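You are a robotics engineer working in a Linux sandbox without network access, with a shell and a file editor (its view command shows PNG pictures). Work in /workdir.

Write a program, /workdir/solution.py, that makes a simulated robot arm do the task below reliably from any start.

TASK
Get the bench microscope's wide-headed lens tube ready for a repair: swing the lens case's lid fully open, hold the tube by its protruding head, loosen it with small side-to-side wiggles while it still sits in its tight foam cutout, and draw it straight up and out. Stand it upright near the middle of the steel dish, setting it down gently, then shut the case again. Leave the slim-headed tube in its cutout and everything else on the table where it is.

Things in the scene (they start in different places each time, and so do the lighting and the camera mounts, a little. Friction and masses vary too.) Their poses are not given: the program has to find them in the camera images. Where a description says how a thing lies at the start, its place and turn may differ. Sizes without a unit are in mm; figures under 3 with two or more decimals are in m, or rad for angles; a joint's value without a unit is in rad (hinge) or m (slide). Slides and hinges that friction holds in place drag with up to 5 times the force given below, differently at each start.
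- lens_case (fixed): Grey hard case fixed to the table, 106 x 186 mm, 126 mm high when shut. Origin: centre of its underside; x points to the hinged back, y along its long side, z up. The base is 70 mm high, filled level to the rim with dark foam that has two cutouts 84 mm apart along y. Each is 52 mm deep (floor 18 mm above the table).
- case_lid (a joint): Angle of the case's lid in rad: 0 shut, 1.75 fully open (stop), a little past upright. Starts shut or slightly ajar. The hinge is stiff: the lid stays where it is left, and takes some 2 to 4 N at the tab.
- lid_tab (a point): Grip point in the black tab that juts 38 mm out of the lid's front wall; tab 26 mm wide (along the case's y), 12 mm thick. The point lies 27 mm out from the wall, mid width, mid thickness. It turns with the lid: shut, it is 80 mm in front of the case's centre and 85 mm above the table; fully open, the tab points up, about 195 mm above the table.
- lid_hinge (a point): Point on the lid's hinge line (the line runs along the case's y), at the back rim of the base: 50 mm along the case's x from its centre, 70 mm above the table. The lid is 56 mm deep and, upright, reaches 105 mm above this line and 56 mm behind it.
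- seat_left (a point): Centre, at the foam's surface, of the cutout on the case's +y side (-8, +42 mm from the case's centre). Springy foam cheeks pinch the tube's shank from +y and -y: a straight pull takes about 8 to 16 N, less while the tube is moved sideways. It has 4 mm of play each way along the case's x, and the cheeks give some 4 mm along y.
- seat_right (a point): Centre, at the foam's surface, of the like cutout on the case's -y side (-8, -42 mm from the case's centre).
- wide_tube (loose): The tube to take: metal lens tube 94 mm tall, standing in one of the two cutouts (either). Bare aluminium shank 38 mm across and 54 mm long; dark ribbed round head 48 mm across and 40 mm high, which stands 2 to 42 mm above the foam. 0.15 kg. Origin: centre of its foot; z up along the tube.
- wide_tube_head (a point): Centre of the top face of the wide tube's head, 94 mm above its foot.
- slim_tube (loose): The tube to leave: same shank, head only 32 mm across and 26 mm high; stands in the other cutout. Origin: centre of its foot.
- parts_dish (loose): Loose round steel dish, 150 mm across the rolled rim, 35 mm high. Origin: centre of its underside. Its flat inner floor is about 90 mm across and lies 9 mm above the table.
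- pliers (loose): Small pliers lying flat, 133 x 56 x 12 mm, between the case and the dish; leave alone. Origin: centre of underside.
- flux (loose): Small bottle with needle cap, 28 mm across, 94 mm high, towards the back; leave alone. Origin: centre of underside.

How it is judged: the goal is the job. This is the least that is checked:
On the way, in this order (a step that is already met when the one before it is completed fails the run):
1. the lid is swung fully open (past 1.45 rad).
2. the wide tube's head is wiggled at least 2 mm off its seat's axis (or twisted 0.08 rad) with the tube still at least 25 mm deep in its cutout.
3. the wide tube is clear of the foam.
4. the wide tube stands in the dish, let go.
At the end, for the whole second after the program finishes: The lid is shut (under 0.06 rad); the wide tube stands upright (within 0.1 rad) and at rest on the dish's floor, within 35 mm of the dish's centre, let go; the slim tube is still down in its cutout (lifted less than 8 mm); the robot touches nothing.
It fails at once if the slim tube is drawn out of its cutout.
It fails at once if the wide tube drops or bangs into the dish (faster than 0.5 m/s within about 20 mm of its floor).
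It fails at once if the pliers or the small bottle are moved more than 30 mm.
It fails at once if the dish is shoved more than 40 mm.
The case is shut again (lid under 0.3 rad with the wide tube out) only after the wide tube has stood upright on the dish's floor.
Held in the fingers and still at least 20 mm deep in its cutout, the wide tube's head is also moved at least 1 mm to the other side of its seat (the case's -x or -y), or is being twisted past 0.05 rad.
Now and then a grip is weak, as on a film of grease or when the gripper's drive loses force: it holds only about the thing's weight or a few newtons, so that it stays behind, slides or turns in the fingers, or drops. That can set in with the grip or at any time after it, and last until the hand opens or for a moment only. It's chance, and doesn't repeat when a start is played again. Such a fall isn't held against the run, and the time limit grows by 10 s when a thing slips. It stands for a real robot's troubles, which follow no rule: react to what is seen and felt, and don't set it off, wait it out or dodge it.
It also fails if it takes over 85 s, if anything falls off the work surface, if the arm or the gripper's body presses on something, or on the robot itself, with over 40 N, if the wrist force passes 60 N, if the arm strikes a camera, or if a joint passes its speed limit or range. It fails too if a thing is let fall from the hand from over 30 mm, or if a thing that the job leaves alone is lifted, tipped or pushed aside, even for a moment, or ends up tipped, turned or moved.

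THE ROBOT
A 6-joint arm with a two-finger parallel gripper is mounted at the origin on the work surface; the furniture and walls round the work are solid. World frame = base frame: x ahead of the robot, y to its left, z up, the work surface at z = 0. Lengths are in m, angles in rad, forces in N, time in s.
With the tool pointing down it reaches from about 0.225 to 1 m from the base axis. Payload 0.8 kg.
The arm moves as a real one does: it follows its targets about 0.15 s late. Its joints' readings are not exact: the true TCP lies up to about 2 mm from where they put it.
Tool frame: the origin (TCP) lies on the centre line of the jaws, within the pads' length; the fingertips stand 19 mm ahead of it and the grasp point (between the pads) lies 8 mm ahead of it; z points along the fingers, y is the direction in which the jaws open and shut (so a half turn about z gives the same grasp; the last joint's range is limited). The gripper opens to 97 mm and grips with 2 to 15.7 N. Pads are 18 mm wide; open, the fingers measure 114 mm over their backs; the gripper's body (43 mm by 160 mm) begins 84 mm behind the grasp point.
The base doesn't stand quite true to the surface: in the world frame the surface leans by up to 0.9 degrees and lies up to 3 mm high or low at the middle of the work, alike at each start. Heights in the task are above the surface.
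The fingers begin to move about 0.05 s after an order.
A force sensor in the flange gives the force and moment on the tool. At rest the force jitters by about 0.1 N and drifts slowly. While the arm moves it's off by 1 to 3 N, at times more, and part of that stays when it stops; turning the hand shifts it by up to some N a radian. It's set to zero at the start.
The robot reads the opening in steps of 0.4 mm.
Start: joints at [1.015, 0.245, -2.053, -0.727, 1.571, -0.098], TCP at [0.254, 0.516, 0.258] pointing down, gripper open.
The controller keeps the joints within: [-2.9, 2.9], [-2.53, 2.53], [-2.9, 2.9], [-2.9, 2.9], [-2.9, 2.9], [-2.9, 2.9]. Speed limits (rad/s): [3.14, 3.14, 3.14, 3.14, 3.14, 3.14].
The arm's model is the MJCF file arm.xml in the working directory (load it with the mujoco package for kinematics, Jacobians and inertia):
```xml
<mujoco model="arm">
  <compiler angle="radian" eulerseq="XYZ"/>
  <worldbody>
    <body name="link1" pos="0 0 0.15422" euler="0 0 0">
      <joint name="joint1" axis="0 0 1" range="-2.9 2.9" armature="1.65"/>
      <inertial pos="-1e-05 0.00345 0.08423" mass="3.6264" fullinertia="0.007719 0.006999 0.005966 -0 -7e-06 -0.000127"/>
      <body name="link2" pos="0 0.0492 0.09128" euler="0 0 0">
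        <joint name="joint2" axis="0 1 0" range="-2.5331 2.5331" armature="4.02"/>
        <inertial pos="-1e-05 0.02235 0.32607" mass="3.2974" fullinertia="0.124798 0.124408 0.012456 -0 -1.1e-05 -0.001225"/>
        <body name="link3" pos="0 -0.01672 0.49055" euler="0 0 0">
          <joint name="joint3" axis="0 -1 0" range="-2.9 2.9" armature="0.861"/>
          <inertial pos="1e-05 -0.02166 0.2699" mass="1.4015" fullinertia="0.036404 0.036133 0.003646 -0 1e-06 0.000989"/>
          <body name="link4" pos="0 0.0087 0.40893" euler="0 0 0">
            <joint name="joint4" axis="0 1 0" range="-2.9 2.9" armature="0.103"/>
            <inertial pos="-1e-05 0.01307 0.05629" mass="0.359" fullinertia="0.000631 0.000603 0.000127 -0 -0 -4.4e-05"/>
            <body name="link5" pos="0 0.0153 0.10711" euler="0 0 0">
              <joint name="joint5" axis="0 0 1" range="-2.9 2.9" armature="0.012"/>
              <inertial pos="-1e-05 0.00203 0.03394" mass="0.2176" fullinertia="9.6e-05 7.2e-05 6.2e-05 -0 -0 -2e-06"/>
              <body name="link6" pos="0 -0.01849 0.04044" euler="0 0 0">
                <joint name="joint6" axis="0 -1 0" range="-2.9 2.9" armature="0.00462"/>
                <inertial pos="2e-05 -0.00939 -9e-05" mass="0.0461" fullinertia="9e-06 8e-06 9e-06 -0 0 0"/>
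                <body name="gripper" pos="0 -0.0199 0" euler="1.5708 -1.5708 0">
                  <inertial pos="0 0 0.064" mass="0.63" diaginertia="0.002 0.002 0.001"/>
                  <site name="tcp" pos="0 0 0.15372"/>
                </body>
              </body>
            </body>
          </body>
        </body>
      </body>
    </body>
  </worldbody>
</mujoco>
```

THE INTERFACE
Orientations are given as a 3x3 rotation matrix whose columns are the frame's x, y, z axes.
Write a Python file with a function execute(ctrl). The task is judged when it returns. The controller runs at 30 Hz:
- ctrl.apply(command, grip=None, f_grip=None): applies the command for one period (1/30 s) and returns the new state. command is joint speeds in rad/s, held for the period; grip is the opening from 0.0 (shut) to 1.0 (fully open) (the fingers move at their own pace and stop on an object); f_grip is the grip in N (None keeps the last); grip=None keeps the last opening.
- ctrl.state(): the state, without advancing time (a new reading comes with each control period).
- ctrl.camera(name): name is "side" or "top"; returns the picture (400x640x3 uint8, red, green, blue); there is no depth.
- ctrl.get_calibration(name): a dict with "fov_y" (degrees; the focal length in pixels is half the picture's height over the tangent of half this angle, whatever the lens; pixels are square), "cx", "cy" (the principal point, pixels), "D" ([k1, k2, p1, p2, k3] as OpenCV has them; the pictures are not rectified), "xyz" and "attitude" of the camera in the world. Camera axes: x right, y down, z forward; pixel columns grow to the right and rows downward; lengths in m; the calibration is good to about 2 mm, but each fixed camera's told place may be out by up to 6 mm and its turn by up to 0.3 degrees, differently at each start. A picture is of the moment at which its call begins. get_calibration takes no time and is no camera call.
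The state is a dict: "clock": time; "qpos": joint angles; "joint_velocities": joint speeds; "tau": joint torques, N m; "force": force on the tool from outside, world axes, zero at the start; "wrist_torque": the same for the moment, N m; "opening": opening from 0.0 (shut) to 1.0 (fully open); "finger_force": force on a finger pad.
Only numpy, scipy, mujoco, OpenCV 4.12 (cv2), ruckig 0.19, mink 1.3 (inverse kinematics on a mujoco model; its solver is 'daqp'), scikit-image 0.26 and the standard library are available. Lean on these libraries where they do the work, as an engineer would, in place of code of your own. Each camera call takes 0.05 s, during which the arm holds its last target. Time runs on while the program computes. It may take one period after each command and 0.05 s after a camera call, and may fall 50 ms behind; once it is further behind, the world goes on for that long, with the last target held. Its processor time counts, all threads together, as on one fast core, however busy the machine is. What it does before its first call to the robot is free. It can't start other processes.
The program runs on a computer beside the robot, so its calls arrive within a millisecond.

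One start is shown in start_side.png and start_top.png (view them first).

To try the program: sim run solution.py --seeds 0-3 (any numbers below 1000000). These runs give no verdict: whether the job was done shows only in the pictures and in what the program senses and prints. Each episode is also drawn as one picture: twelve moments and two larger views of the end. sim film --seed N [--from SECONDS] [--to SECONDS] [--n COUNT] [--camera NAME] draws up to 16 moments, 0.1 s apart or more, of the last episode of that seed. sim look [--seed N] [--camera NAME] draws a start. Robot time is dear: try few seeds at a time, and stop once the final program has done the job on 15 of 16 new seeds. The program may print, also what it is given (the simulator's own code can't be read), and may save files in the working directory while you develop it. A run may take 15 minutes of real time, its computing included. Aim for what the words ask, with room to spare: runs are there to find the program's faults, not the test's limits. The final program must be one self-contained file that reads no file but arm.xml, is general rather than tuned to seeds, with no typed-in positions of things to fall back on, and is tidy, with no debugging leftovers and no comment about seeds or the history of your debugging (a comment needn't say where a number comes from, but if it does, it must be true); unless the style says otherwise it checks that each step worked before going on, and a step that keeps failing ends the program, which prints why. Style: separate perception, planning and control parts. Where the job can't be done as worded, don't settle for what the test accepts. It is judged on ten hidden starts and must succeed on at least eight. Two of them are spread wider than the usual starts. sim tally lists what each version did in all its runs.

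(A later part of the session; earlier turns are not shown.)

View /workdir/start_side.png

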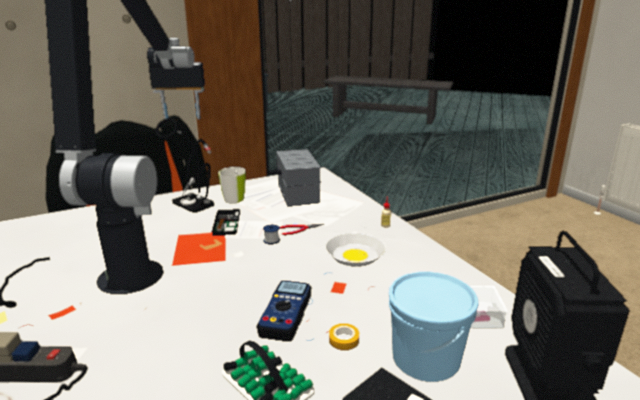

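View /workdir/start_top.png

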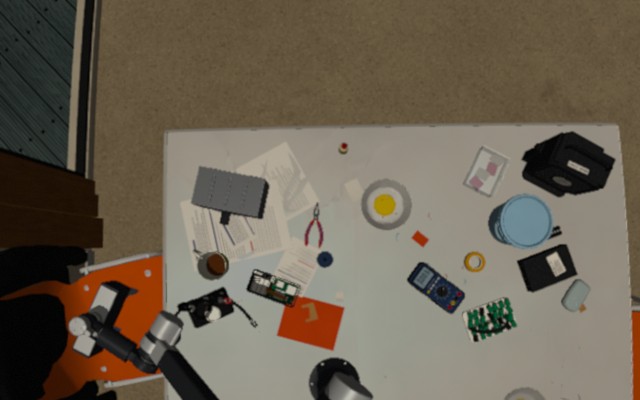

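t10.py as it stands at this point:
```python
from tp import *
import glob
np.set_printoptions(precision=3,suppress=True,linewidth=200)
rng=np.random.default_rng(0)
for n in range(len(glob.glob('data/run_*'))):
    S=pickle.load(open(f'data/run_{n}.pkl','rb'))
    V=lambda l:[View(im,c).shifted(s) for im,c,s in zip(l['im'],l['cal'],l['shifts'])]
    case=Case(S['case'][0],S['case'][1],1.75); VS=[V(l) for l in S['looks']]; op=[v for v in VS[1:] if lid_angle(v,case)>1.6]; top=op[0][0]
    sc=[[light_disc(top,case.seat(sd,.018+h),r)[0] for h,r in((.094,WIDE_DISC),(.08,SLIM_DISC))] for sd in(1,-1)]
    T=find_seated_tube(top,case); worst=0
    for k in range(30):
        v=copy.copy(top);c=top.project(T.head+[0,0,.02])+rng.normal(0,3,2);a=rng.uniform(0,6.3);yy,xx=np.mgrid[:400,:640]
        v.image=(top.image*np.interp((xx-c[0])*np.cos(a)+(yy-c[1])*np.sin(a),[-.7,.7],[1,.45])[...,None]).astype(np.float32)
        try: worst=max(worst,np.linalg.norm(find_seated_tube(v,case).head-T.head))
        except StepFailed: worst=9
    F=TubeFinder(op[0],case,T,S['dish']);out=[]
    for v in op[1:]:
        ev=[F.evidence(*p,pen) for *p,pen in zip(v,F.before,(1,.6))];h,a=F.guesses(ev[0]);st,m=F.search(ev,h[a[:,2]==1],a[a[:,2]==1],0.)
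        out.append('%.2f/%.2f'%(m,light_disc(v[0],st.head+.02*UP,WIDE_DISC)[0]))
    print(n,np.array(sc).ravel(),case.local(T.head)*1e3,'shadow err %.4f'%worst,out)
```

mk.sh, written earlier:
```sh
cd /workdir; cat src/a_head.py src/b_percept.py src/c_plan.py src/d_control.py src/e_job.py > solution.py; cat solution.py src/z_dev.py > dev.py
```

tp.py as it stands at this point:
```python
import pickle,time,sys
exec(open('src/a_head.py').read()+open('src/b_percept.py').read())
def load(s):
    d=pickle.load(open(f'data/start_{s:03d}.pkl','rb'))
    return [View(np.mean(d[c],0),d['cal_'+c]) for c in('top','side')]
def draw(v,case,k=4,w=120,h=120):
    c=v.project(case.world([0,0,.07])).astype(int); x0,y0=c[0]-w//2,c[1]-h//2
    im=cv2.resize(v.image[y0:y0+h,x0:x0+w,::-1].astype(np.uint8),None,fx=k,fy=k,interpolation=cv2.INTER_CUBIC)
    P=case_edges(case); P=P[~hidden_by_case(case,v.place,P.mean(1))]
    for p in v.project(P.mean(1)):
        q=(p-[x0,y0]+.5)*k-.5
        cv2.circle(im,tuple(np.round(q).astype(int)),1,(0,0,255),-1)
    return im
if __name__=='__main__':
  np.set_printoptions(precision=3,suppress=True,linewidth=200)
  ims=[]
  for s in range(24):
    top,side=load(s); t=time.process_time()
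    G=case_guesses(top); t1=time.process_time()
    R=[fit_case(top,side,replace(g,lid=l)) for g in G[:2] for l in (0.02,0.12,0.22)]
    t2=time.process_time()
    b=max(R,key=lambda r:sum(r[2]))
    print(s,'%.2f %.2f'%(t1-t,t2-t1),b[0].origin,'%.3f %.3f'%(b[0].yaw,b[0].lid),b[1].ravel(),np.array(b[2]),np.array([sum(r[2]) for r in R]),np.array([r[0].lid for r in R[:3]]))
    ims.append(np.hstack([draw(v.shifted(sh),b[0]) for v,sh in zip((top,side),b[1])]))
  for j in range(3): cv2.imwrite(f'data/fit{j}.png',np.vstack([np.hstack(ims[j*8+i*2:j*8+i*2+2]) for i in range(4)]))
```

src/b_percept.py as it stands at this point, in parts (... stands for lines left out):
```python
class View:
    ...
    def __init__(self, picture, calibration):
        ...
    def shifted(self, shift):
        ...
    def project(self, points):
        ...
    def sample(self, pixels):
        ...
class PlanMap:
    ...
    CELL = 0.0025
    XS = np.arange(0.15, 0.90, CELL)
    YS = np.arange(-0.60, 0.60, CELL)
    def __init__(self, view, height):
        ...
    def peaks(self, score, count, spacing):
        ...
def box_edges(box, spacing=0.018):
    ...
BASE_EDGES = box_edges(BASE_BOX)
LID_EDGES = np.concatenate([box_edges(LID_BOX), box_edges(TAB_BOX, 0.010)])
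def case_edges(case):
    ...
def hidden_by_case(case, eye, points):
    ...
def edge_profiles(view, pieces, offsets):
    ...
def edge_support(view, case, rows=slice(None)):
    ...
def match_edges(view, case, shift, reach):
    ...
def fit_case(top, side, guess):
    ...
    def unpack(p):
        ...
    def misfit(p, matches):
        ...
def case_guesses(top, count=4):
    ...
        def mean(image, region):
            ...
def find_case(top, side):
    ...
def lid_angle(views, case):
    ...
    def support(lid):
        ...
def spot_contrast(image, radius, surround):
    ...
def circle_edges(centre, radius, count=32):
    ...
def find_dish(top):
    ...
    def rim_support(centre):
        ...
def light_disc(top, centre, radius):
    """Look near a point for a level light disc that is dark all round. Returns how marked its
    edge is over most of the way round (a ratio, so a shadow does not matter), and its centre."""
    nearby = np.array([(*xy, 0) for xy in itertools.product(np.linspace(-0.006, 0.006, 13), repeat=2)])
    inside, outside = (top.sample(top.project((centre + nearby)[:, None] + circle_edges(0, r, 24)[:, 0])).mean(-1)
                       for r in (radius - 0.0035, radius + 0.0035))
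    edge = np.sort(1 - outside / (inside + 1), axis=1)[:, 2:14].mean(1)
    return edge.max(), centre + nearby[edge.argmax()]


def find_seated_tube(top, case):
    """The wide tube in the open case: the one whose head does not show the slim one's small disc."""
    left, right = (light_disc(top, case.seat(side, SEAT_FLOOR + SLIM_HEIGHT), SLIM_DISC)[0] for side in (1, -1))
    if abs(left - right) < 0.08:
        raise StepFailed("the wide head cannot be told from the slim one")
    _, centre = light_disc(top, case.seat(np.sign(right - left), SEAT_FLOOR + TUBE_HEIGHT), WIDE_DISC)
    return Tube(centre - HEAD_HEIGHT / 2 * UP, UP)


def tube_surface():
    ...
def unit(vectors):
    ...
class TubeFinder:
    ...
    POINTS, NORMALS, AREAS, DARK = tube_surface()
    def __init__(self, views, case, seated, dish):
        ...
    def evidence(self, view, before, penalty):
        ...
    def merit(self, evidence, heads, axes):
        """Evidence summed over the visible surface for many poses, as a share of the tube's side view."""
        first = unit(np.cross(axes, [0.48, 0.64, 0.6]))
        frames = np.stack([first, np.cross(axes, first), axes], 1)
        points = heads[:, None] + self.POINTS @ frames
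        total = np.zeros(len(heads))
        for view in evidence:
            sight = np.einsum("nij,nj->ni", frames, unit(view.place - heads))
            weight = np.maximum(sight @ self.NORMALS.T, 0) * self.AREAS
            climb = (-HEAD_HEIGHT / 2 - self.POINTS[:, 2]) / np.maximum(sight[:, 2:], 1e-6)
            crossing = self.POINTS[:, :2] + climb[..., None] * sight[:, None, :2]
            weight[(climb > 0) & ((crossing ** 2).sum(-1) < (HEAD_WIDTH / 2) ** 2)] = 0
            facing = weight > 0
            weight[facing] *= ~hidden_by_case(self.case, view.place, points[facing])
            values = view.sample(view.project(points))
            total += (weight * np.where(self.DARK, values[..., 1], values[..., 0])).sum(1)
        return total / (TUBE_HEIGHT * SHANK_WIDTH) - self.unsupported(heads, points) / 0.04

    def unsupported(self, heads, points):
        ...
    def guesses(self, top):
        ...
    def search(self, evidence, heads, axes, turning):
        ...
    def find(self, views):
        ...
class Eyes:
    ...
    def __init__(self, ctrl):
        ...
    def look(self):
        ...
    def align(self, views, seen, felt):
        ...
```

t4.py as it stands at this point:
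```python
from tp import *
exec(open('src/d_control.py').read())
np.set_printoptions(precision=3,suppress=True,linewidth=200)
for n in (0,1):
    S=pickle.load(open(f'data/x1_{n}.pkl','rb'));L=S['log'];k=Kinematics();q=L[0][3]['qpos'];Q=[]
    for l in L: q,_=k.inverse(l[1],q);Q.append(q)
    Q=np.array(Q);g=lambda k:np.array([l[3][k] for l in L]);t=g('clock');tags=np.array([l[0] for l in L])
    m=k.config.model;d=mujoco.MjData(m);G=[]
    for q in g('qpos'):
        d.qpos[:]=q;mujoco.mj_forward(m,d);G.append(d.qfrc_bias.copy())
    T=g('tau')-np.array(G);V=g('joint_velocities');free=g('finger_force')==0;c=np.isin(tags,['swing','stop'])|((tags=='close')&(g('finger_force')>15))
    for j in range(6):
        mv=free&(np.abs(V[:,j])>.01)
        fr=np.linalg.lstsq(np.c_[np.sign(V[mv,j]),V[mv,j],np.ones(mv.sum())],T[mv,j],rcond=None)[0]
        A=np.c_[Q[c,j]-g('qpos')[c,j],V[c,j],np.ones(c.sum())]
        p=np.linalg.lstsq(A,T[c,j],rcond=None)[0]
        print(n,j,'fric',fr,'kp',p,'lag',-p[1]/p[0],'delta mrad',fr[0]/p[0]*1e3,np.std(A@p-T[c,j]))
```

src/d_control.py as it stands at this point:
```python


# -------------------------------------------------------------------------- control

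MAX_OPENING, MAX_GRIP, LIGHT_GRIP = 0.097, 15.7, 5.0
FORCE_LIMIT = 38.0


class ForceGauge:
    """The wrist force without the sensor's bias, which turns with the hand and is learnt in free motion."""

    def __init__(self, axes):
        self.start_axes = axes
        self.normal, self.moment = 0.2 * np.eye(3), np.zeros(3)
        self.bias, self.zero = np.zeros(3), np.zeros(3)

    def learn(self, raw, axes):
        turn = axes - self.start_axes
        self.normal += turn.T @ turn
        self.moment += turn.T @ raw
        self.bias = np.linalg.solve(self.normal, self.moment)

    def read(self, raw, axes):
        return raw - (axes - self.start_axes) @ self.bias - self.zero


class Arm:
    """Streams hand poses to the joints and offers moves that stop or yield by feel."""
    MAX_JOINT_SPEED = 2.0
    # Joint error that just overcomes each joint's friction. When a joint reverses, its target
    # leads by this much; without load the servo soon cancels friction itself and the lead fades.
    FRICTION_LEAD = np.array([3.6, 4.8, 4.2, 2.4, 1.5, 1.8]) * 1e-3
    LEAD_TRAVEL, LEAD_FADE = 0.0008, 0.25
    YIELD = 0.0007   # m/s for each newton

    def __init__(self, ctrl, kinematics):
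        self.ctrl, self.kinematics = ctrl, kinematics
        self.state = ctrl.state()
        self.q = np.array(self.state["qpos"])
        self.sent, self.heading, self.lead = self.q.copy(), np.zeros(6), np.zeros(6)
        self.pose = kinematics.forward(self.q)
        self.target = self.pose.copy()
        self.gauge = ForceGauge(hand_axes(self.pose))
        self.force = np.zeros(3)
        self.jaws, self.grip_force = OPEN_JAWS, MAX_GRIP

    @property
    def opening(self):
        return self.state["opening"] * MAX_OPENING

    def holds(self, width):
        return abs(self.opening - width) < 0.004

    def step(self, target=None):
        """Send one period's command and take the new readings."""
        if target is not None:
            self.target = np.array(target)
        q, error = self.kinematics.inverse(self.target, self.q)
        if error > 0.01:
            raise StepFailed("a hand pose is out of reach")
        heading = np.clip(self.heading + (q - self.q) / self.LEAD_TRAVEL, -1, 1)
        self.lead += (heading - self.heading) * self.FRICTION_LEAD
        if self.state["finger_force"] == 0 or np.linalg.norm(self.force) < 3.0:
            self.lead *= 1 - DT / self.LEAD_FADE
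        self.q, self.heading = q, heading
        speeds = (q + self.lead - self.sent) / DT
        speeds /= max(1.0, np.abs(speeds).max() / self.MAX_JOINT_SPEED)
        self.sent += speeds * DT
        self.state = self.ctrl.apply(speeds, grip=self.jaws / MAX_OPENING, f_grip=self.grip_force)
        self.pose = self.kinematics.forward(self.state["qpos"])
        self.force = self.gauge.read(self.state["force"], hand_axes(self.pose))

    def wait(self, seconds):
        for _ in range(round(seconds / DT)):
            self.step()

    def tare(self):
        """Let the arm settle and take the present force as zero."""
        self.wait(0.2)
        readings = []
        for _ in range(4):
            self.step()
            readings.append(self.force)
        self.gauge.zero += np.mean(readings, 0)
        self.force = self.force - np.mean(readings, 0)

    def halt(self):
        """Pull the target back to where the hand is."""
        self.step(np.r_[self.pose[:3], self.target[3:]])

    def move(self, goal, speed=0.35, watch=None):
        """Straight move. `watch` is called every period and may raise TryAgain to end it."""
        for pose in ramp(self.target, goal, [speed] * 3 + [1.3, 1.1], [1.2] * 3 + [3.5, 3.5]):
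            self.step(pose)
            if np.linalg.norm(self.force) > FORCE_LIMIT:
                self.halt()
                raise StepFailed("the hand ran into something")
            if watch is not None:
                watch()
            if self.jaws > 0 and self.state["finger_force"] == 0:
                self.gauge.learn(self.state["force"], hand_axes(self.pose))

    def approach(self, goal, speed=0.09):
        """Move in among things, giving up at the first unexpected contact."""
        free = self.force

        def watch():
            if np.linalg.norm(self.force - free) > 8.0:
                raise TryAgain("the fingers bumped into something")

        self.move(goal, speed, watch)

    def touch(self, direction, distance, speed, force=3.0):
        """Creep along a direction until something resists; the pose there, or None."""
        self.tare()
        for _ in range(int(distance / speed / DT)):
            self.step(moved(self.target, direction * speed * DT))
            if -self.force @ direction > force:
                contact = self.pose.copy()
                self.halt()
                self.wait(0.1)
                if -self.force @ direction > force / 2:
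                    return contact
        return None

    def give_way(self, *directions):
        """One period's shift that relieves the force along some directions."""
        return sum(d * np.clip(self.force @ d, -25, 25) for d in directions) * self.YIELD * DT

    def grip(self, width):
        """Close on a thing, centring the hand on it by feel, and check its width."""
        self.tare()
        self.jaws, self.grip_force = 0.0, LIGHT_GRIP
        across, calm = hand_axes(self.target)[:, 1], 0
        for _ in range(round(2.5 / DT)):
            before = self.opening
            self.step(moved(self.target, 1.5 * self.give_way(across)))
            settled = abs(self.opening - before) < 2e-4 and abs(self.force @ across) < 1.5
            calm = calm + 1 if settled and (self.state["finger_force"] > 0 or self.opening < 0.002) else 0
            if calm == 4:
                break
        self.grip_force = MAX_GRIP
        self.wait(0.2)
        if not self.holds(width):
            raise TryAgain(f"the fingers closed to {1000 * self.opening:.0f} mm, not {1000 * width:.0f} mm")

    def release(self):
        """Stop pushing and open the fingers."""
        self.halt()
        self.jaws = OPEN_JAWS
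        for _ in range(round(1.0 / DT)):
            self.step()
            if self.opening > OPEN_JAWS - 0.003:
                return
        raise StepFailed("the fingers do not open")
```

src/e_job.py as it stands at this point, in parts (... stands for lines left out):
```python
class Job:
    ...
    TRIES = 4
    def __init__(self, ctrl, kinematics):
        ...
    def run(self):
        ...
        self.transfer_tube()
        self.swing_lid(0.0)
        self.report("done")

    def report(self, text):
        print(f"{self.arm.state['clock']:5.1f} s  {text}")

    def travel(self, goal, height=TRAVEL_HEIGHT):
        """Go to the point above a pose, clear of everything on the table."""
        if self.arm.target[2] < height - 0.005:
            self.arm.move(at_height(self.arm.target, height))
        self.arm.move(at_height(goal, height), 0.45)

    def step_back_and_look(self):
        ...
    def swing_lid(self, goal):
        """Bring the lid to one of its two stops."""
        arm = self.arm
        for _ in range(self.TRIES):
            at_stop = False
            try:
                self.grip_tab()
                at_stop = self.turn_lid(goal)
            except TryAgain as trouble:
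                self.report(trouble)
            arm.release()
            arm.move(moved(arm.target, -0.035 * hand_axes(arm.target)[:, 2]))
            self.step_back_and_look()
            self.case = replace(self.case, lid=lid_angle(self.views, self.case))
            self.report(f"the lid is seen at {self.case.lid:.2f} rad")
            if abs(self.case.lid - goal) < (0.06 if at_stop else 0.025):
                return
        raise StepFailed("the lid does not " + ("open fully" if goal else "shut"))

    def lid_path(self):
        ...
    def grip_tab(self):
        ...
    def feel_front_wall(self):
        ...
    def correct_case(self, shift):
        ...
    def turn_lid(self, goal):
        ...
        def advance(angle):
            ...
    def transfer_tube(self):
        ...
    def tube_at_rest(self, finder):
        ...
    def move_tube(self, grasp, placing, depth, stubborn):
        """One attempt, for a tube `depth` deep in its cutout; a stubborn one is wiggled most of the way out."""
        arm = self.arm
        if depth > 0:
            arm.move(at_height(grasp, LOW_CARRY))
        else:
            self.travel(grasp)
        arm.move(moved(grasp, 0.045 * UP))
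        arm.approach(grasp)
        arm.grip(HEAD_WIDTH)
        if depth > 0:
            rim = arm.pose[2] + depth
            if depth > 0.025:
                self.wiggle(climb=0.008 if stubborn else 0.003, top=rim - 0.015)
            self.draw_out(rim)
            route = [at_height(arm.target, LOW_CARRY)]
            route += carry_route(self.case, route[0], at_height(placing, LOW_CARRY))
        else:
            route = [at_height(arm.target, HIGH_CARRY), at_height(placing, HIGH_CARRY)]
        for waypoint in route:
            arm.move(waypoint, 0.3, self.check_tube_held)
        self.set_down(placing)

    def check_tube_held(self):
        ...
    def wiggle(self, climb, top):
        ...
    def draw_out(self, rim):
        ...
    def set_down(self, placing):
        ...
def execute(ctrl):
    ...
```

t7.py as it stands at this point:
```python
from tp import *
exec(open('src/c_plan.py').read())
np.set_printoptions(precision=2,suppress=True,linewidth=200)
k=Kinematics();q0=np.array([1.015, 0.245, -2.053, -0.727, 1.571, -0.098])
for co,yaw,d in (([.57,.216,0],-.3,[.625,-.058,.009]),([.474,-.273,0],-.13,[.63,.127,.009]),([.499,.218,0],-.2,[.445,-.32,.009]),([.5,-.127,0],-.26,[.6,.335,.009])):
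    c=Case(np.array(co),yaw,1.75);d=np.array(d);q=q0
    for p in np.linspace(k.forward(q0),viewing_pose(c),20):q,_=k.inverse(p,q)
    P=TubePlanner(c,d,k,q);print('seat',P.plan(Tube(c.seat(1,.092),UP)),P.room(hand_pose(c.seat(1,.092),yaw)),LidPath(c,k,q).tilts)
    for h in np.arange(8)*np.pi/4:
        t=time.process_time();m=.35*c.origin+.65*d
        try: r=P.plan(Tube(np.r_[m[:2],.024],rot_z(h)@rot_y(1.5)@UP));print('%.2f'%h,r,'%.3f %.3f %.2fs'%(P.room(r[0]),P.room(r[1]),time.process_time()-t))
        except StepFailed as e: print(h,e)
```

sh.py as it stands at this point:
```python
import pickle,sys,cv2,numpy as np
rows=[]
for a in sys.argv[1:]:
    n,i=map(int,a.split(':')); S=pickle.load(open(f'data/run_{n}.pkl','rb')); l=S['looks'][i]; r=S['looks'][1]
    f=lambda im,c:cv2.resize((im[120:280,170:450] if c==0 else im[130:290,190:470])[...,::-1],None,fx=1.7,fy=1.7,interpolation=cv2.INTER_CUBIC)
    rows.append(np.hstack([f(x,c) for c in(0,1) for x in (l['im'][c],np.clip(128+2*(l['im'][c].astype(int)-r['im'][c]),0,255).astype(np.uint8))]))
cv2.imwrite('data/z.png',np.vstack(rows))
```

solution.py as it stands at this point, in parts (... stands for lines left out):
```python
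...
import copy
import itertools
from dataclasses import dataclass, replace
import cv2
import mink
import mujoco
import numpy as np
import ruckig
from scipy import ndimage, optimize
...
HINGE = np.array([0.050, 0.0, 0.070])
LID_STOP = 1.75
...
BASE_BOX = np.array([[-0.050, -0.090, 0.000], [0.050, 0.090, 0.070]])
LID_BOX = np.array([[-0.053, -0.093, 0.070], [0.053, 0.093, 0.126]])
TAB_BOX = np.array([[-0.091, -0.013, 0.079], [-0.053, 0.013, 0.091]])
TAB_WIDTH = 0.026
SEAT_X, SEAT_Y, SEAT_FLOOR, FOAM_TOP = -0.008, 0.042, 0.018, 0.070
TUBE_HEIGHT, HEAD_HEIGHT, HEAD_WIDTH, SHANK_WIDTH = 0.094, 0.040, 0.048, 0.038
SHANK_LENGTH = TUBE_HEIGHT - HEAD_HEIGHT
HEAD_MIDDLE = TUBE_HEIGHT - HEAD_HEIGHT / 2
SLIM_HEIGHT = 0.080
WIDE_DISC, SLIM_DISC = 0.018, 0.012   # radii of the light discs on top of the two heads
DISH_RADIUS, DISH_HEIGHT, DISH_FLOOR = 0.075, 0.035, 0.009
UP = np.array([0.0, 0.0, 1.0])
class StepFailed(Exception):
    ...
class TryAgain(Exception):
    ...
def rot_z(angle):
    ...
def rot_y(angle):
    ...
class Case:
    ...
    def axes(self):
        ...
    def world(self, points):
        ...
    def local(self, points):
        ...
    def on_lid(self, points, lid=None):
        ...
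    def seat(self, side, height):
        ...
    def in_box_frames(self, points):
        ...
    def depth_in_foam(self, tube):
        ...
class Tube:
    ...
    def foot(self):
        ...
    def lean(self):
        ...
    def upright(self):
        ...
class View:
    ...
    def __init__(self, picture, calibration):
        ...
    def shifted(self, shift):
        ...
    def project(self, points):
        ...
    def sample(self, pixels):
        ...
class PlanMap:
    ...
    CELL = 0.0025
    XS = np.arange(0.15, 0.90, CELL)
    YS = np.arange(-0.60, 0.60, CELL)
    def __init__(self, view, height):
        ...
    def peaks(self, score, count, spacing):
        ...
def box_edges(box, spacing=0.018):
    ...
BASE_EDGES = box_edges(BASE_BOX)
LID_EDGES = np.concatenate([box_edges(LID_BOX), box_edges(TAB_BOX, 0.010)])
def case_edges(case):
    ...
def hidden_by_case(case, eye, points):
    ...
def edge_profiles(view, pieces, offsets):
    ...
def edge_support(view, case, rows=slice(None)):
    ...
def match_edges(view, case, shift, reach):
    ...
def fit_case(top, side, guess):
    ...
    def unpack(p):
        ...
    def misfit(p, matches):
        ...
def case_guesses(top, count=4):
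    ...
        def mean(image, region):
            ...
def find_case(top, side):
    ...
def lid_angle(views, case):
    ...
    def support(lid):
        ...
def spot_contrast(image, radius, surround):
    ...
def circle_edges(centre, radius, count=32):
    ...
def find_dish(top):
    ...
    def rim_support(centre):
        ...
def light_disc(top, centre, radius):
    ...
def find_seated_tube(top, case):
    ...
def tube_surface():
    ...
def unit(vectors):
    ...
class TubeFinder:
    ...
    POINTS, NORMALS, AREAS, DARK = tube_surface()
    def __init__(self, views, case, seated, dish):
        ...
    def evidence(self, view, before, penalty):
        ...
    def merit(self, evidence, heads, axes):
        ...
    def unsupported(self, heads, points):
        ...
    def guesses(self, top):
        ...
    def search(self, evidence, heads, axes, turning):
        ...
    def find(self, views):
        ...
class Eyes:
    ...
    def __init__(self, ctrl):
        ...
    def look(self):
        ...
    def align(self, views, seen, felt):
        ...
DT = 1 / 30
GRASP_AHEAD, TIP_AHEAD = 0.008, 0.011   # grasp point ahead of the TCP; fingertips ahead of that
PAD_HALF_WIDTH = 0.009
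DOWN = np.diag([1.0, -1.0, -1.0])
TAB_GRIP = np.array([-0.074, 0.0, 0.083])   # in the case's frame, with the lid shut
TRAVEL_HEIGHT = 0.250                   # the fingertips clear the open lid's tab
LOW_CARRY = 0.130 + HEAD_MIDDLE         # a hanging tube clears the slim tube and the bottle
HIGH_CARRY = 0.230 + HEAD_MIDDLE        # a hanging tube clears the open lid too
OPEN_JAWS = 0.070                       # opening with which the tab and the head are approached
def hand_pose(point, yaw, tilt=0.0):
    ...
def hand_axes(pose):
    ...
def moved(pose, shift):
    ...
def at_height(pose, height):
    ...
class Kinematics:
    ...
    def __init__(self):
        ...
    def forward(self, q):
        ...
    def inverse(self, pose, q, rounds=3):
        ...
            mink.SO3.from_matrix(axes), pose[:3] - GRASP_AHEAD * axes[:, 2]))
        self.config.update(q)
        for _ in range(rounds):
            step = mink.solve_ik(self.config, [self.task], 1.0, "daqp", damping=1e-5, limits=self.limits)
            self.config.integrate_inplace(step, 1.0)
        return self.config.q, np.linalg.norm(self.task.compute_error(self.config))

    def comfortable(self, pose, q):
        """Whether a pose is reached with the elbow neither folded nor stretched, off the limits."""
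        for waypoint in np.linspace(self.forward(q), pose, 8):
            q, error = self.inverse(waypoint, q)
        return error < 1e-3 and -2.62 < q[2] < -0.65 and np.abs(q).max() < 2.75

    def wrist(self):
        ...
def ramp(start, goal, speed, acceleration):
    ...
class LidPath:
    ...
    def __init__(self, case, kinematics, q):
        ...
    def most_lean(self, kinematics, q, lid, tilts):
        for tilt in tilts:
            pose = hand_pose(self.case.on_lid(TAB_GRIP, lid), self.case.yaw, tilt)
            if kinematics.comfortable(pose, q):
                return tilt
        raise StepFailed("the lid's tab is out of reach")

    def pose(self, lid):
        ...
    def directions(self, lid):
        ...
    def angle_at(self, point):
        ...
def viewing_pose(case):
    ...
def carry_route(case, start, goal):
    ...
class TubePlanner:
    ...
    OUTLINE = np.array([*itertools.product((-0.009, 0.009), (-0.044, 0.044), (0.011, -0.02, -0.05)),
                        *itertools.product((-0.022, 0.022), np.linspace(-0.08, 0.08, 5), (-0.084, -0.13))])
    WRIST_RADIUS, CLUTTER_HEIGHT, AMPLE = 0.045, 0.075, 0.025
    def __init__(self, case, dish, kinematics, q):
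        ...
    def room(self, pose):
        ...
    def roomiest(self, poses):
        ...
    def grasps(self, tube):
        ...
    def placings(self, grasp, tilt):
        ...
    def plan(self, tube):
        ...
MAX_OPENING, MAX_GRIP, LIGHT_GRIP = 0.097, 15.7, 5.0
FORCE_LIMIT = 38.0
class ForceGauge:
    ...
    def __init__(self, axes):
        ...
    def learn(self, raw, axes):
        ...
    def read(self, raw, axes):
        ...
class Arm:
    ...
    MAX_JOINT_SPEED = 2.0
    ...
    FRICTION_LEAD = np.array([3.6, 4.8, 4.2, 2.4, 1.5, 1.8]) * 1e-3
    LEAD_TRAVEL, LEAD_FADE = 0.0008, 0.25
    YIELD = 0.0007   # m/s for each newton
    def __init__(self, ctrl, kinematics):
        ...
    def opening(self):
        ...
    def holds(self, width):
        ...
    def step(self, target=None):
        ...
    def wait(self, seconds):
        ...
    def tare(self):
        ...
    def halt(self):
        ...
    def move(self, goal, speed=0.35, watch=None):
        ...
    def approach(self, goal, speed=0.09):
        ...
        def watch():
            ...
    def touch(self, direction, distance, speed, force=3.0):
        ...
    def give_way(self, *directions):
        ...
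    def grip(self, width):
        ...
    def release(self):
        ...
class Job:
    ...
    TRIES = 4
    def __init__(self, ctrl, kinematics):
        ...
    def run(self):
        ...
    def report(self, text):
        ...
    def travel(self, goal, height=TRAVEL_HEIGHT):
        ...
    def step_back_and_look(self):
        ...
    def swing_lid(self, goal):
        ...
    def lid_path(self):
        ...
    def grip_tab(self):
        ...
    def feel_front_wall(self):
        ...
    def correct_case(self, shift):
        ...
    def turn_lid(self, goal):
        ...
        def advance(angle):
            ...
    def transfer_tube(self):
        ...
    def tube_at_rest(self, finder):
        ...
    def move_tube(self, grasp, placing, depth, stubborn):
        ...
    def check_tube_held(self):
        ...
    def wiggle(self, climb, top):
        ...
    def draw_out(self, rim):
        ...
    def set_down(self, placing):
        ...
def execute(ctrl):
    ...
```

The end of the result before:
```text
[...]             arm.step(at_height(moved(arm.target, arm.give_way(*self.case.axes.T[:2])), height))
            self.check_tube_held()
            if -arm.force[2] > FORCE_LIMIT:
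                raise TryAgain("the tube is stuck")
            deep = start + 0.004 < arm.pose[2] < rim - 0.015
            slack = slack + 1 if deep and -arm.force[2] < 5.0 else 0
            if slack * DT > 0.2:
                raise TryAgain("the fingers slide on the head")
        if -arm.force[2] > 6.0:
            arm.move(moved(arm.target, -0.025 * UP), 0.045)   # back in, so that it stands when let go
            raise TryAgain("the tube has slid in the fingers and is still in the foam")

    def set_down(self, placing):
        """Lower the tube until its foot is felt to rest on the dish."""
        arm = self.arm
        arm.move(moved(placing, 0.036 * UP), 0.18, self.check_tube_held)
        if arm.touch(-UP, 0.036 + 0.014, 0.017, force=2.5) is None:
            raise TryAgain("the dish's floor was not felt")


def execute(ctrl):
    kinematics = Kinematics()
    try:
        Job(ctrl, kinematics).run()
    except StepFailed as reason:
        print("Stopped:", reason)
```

```bash
cd /workdir; python - <<'E'
def edit(fn,*pairs):
    s=open(fn).read()
    for a,b in pairs:
        assert a in s,a
        s=s.replace(a,b)
    open(fn,'w').write(s)
edit('src/b_percept.py',("axis=1)[:, 2:14].mean(1)","axis=1)[:, :14].mean(1)"),("if abs(left - right) < 0.08:","if abs(left - right) < 0.03:"),
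 ("        first = unit(np.cross(axes, [0.48, 0.64, 0.6]))\n","        first = unit(np.cross(axes, [0.48, 0.64, 0.6]))   # any direction square to the axis will do\n"),
 ("            climb = (-HEAD","            # The head hides a point of the shank if the line of sight crosses the head's underside.\n            climb = (-HEAD"))
edit('src/d_control.py',('''        for _ in range(round(1.0 / DT)):
            self.step()
            if self.opening > OPEN_JAWS - 0.003:
                return
        raise StepFailed("the fingers do not open")
''','''        for _ in range(round(1.5 / DT)):
            self.step()
            if self.opening > OPEN_JAWS - 0.003:
                break
        if self.opening < HEAD_WIDTH + 0.002:
            raise StepFailed("the fingers do not open")
'''))
edit('src/e_job.py',('''        arm = self.arm
        for _ in range(self.TRIES):
            at_stop''','''        arm, tolerance = self.arm, 0.12 if goal else 0.05
        for _ in range(self.TRIES):
            at_stop'''),("< (0.06 if at_stop else 0.025):","< (tolerance if at_stop else tolerance / 2):"),
 ('''    def travel(self, goal, height=TRAVEL_HEIGHT):''','''    def travel(self, goal):'''),
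 ('''        if self.arm.target[2] < height - 0.005:
            self.arm.move(at_height(self.arm.target, height))
        self.arm.move(at_height(goal, height), 0.45)''','''        if self.arm.target[2] < TRAVEL_HEIGHT - 0.005:
            self.arm.move(at_height(self.arm.target, TRAVEL_HEIGHT))
        self.arm.move(at_height(goal, TRAVEL_HEIGHT), 0.45)'''))
E
sh mk.sh; python t10.py | cut -c1-130; cat > t11.py <<'E'
import numpy as np, solution as S
k=S.Kinematics();q0=np.array([1.015, 0.245, -2.053, -0.727, 1.571, -0.098]);bad=0;n=0
for x in (.38,.42,.5,.6,.7):
  for y in (-.38,-.2,-.05,.1,.36):
    for yaw in (-.5,0,.5):
      c=S.Case(np.array([x,y,0]),yaw,1.75);q=q0;n+=1
      try:
        for p in np.linspace(k.forward(q0),S.viewing_pose(c),20):q,e=k.inverse(p,q)
        L=S.LidPath(c,k,q)
        for dx in (.40,.55,.70):
          d=np.array([dx,y-np.sign(y)*.26 if abs(y)<.15 else -np.sign(y)*.36,.009])
          for sd in(1,-1): S.TubePlanner(c,d,k,q).plan(S.Tube(c.seat(sd,.092),S.UP))
      except S.StepFailed as e: bad+=1;print(x,y,yaw,e)
print(bad,n)
E
python t11.py
cat > src/f5.py <<'E'
# test: the first grip of each step has only 2 N from the start
_g=Arm.grip; _n=[0]
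def _grip(self,w):
    _g(self,w); _n[0]+=1
    if _n[0]%2==1: self.grip_force=2.0
Arm.grip=_grip
E
cat dev.py src/f5.py > exp.py; sim run exp.py --seeds 13
```

```text
0 [0.509 0.082 0.542 0.49 ] [-8.045 41.001 92.   ] shadow err 0.0032 ['1.20/0.38']
1 [0.458 0.617 0.56  0.147] [ -6.313 -40.532  92.   ] shadow err 0.0010 ['1.46/0.53']
2 [0.447 0.467 0.473 0.104] [ -7.088 -40.919  92.   ] shadow err 0.0022 ['0.14/-0.07']
3 [0.484 0.099 0.522 0.516] [-7.838 41.013 92.   ] shadow err 9.0000 ['0.10/0.07']
4 [0.548 0.575 0.58  0.159] [ -6.357 -40.484  92.   ] shadow err 0.0022 ['1.40/0.53']
5 [0.507 0.114 0.626 0.469] [-6.683 43.807 92.   ] shadow err 0.0022 ['1.29/0.45']
6 [0.425 0.579 0.575 0.158] [ -7.175 -43.149  92.   ] shadow err 0.0020 ['0.92/0.45']
7 [0.435 0.491 0.516 0.121] [ -7.237 -40.809  92.   ] shadow err 9.0000 ['1.28/0.45', '1.26/0.46', '1.25/0.46', '1.26/0.49']
8 [0.428 0.578 0.575 0.158] [ -7.175 -43.149  92.   ] shadow err 0.0022 ['0.47/0.58', '0.95/0.44']
9 [0.449 0.466 0.473 0.105] [ -7.088 -40.919  92.   ] shadow err 0.0014 ['0.12/0.03', '1.15/0.39']
10 [0.493 0.14  0.31  0.513] [-6.824 41.215 92.   ] shadow err 0.0036 ['0.20/0.02', '0.20/0.02', '1.20/0.45']
11 [0.483 0.089 0.23  0.5  ] [-6.865 41.156 92.   ] shadow err 0.0020 ['0.11/-0.13', '0.11/-0.04', '1.43/0.42']
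0.38 -0.2 -0.5 the lid's tab is out of reach
0.38 -0.2 0 the lid's tab is out of reach
0.38 -0.2 0.5 the wide tube lies where the hand cannot take it and stand it up
0.38 -0.05 -0.5 the lid's tab is out of reach
0.38 -0.05 0 the lid's tab is out of reach
0.38 -0.05 0.5 the lid's tab is out of reach
0.38 0.1 -0.5 the lid's tab is out of reach
0.38 0.1 0 the lid's tab is out of reach
0.38 0.1 0.5 the lid's tab is out of reach
0.42 -0.05 -0.5 the lid's tab is out of reach
0.42 -0.05 0 the lid's tab is out of reach
0.42 -0.05 0.5 the lid's tab is out of reach
0.42 0.1 0 the lid's tab is out of reach
0.42 0.1 0.5 the lid's tab is out of reach
14 75
seed 13: ran (70.94 s, 1.74 s of it while the program computed)
  peaks (forces smoothed over 0.04 s; joint_speed as a share of its limit): {'wrist_N': 20.88, 'joint_speed': 0.64}
  printed:
      9.3 s  the tab slipped out of the fingers
     12.4 s  the lid is seen at 0.11 rad
     23.6 s  the lid is seen at 1.75 rad
     28.4 s  the tube slipped out of the fingers
     30.9 s  the tube is seen upright, 500 mm from the dish's centre
     49.7 s  the tube is seen upright, 2 mm from the dish's centre
     54.4 s  the tab slipped out of the fingers
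     57.5 s  the lid is seen at 1.75 rad
     69.4 s  the lid is seen at 0.00 rad
     69.4 s  done
    saved run 12
seed 13 drawn, picture: /workdir/pics/film_71_13.png
1 run
```

```bash
cd /workdir; python - <<'E'
def edit(fn,*pairs):
    s=open(fn).read()
    for a,b in pairs:
        assert a in s,a
        s=s.replace(a,b)
    open(fn,'w').write(s)
edit('src/c_plan.py',('''    def comfortable(self, pose, q):
        """Whether a pose is reached with the elbow neither folded nor stretched, off the limits."""''','''    def comfortable(self, pose, q, fold=2.78):
        """Whether a pose is reached off the limits, the elbow neither stretched nor folded past `fold`."""'''),
("-2.62 < q[2] < -0.65 and np.abs(q).max() < 2.75","-fold < q[2] < -0.65 and np.abs(q).max() < 2.8"),
('''            if kinematics.comfortable(pose, q):
                return tilt
        raise StepFailed("the lid's tab is out of reach")
''','''            if kinematics.comfortable(pose, q, fold=2.62):
                return tilt
        return tilts[-1]
'''))
E
sh mk.sh; python t11.py; sim run solution.py --seeds 2001-2004
```

```text
0 75
seed 2001: ran (45.63 s, 1.36 s of it while the program computed)
  peaks (forces smoothed over 0.04 s; joint_speed as a share of its limit): {'wrist_N': 18.63, 'joint_speed': 0.53}
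  printed:
     15.2 s  the lid is seen at 1.75 rad
     33.5 s  the tube is seen upright, 5 mm from the dish's centre
     44.2 s  the lid is seen at 0.02 rad
     44.2 s  done
seed 2002: ran (46.82 s, 1.38 s of it while the program computed)
  peaks (forces smoothed over 0.04 s; joint_speed as a share of its limit): {'wrist_N': 18.14, 'joint_speed': 0.63}
  printed:
     16.3 s  the lid is seen at 1.75 rad
     34.5 s  the tube is seen upright, 4 mm from the dish's centre
     45.4 s  the lid is seen at 0.01 rad
     45.4 s  done
seed 2003: ran (47.04 s, 1.31 s of it while the program computed)
  peaks (forces smoothed over 0.04 s; joint_speed as a share of its limit): {'wrist_N': 19.74, 'joint_speed': 0.47}
  printed:
     15.6 s  the lid is seen at 1.75 rad
     35.0 s  the tube is seen upright, 1 mm from the dish's centre
     45.6 s  the lid is seen at 0.02 rad
     45.6 s  done
seed 2004: ran (45.69 s, 1.39 s of it while the program computed)
  peaks (forces smoothed over 0.04 s; joint_speed as a share of its limit): {'wrist_N': 20.63, 'joint_speed': 0.62}
  printed:
     15.4 s  the lid is seen at 1.75 rad
     33.4 s  the tube is seen upright, 3 mm from the dish's centre
     44.3 s  the lid is seen at 0.01 rad
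     44.3 s  done
seed 2001 drawn, picture: /workdir/pics/film_75_2001.png
seed 2002 drawn, picture: /workdir/pics/film_75_2002.png
seed 2003 drawn, picture: /workdir/pics/film_75_2003.png
seed 2004 drawn, picture: /workdir/pics/film_75_2004.png
4 run
```

```bash
cd /workdir; sim run solution.py --seeds 2005-2008 | grep -v printed; sim run solution.py --seeds 2009-2012 | grep -v printed
```

```text
seed 2005: ran (46.72 s, 1.38 s of it while the program computed)
  peaks (forces smoothed over 0.04 s; joint_speed as a share of its limit): {'wrist_N': 16.82, 'joint_speed': 0.61}
     15.0 s  the lid is seen at 1.75 rad
     32.7 s  the tube is seen upright, 0 mm from the dish's centre
     45.3 s  the lid is seen at 0.01 rad
     45.3 s  done
seed 2006: ran (44.53 s, 1.27 s of it while the program computed)
  peaks (forces smoothed over 0.04 s; joint_speed as a share of its limit): {'wrist_N': 20.39, 'joint_speed': 0.59}
     14.0 s  the lid is seen at 1.75 rad
     32.6 s  the tube is seen upright, 2 mm from the dish's centre
     43.1 s  the lid is seen at 0.02 rad
     43.1 s  done
seed 2007: ran (44.93 s, 1.46 s of it while the program computed)
  peaks (forces smoothed over 0.04 s; joint_speed as a share of its limit): {'wrist_N': 23.09, 'joint_speed': 0.57}
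     14.9 s  the lid is seen at 1.75 rad
     33.1 s  the tube is seen upright, 2 mm from the dish's centre
     43.5 s  the lid is seen at 0.01 rad
     43.5 s  done
seed 2008: ran (48.26 s, 1.56 s of it while the program computed)
  peaks (forces smoothed over 0.04 s; joint_speed as a share of its limit): {'wrist_N': 17.75, 'joint_speed': 0.62}
     15.5 s  the lid is seen at 1.74 rad
     34.5 s  the tube is seen upright, 4 mm from the dish's centre
     46.9 s  the lid is seen at 0.00 rad
     46.9 s  done
seed 2005 drawn, picture: /workdir/pics/film_79_2005.png
seed 2006 drawn, picture: /workdir/pics/film_79_2006.png
seed 2007 drawn, picture: /workdir/pics/film_79_2007.png
seed 2008 drawn, picture: /workdir/pics/film_79_2008.png
4 run
seed 2009: ran (46.95 s, 1.28 s of it while the program computed)
  peaks (forces smoothed over 0.04 s; joint_speed as a share of its limit): {'wrist_N': 18.92, 'joint_speed': 0.61}
     14.7 s  the lid is seen at 1.75 rad
     33.6 s  the tube is seen upright, 2 mm from the dish's centre
     45.5 s  the lid is seen at 0.01 rad
     45.5 s  done
seed 2010: ran (47.01 s, 1.24 s of it while the program computed)
  peaks (forces smoothed over 0.04 s; joint_speed as a share of its limit): {'wrist_N': 21.51, 'joint_speed': 0.61}
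     15.2 s  the lid is seen at 1.75 rad
     34.6 s  the tube is seen upright, 2 mm from the dish's centre
     45.6 s  the lid is seen at 0.00 rad
     45.6 s  done
seed 2011: ran (47.79 s, 1.29 s of it while the program computed)
  peaks (forces smoothed over 0.04 s; joint_speed as a share of its limit): {'wrist_N': 19.77, 'joint_speed': 0.63}
     16.1 s  the lid is seen at 1.75 rad
     35.1 s  the tube is seen upright, 3 mm from the dish's centre
     46.4 s  the lid is seen at 0.01 rad
     46.4 s  done
seed 2012: ran (45.33 s, 1.29 s of it while the program computed)
  peaks (forces smoothed over 0.04 s; joint_speed as a share of its limit): {'wrist_N': 21.33, 'joint_speed': 0.6}
     14.7 s  the lid is seen at 1.75 rad
     33.0 s  the tube is seen upright, 1 mm from the dish's centre
     43.9 s  the lid is seen at 0.01 rad
     43.9 s  done
seed 2009 drawn, picture: /workdir/pics/film_83_2009.png
seed 2010 drawn, picture: /workdir/pics/film_83_2010.png
seed 2011 drawn, picture: /workdir/pics/film_83_2011.png
seed 2012 drawn, picture: /workdir/pics/film_83_2012.png
4 run
```

```bash
cd /workdir; sim run solution.py --seeds 2013-2016 | grep -v printed; sim tally | tail -4; python - <<'E'
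import cv2,glob,numpy as np
ims=[]
for s in range(2001,2017):
    im=cv2.imread(glob.glob(f'pics/film_*_{s}.png')[0])
    t=im[825:1000,140:500]; d=im[825:1020,790:1090]
    x=np.hstack([cv2.resize(t,(402,195)),d]); cv2.putText(x,str(s),(3,190),0,.6,(0,0,255),2); ims.append(x)
ims+= [ims[0]*0]*2
cv2.imwrite('data/z.png',np.vstack([np.hstack(ims[i:i+3]) for i in range(0,18,3)]))
E
```

View /workdir/data/z.png

```text
seed 2013: ran (48.41 s, 1.31 s of it while the program computed)
  peaks (forces smoothed over 0.04 s; joint_speed as a share of its limit): {'wrist_N': 21.44, 'joint_speed': 0.56}
     15.7 s  the lid is seen at 1.75 rad
     34.7 s  the tube is seen upright, 2 mm from the dish's centre
     47.0 s  the lid is seen at 0.01 rad
     47.0 s  done
seed 2014: ran (46.74 s, 1.34 s of it while the program computed)
  peaks (forces smoothed over 0.04 s; joint_speed as a share of its limit): {'wrist_N': 21.77, 'joint_speed': 0.63}
     14.7 s  the lid is seen at 1.75 rad
     33.5 s  the tube is seen upright, 2 mm from the dish's centre
     45.3 s  the lid is seen at 0.01 rad
     45.3 s  done
seed 2015: ran (45.81 s, 1.38 s of it while the program computed)
  peaks (forces smoothed over 0.04 s; joint_speed as a share of its limit): {'wrist_N': 22.92, 'joint_speed': 0.55}
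     15.2 s  the lid is seen at 1.75 rad
     33.9 s  the tube is seen upright, 1 mm from the dish's centre
     44.4 s  the lid is seen at 0.01 rad
     44.4 s  done
seed 2016: ran (48.24 s, 1.38 s of it while the program computed)
  peaks (forces smoothed over 0.04 s; joint_speed as a share of its limit): {'wrist_N': 19.75, 'joint_speed': 0.63}
     16.0 s  the lid is seen at 1.75 rad
     35.2 s  the tube is seen upright, 4 mm from the dish's centre
     46.8 s  the lid is seen at 0.00 rad
     46.8 s  done
seed 2013 drawn, picture: /workdir/pics/film_87_2013.png
seed 2014 drawn, picture: /workdir/pics/film_87_2014.png
seed 2015 drawn, picture: /workdir/pics/film_87_2015.png
seed 2016 drawn, picture: /workdir/pics/film_87_2016.png
4 run
version 8, exp.py: 1 runs, on seeds 6; peak wrist force 22 N, highest fall 3 mm, largest shift of a thing to be left alone 0 mm
version 9, exp.py: 2 runs, on seeds 12-13; peak wrist force 19 N, highest fall 92 mm, largest shift of a thing to be left alone 4 mm
version 10, exp.py: 1 runs, on seeds 13; peak wrist force 21 N, highest fall 0 mm, largest shift of a thing to be left alone 0 mm
version 11, solution.py as it stands: 16 runs, on seeds 2001-2016; peak wrist force 23 N, highest fall 0 mm, largest shift of a thing to be left alone 0 mm
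```

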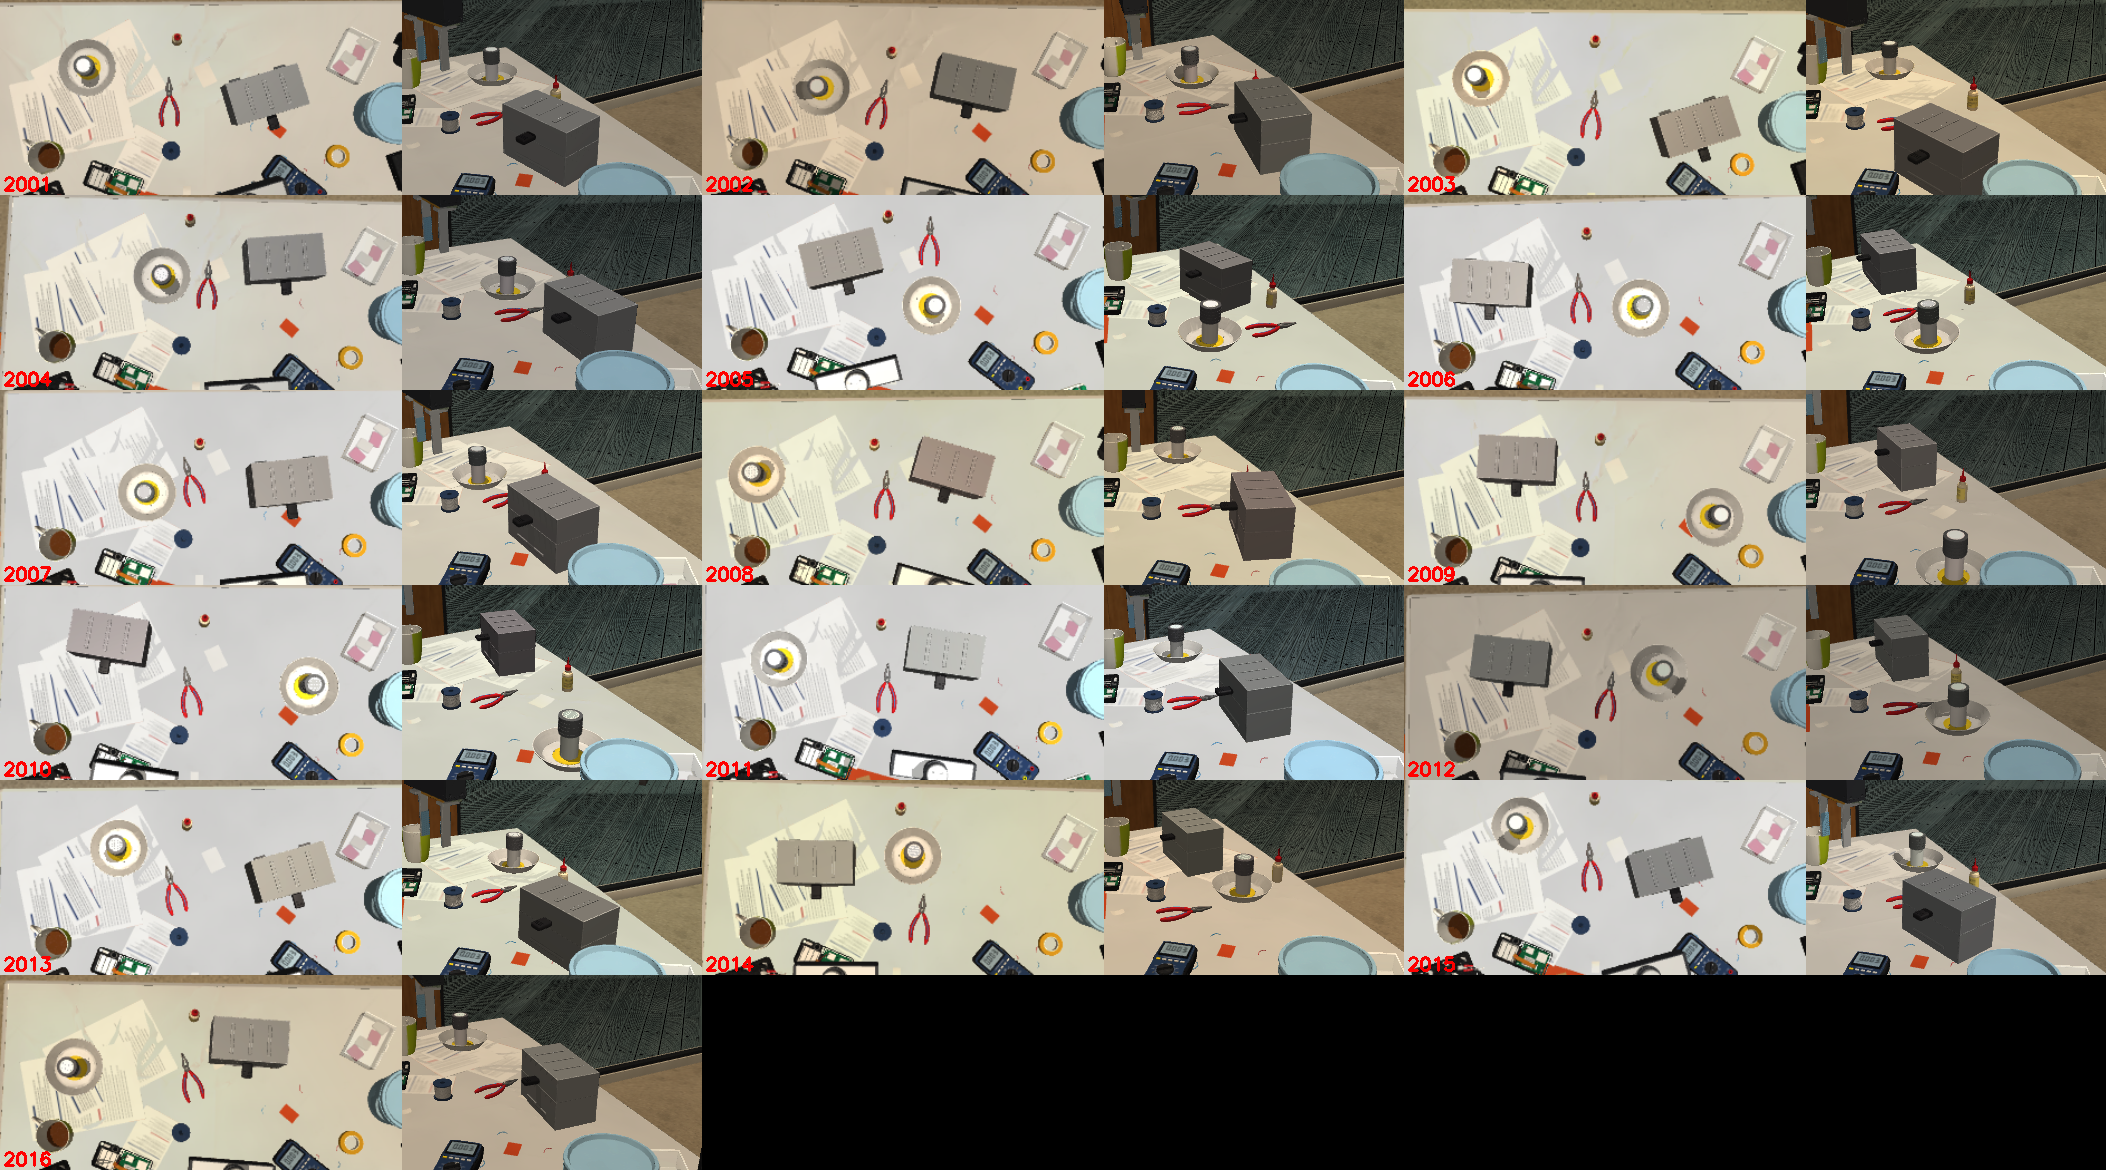

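```bash
cd /workdir; rm -rf src data __pycache__ dev.py exp.py probe.py mk.sh pl.py pw.py sh.py tp.py tt.py t[0-9]*.py; ls; grep -ciE "seed|debug|pickle" solution.py; sim tally | tail -1
```

```text
arm.xml
pics
solution.py
start_side.png
start_top.png
0
version 11, solution.py as it stands: 16 runs, on seeds 2001-2016; peak wrist force 23 N, highest fall 0 mm, largest shift of a thing to be left alone 0 mm
```

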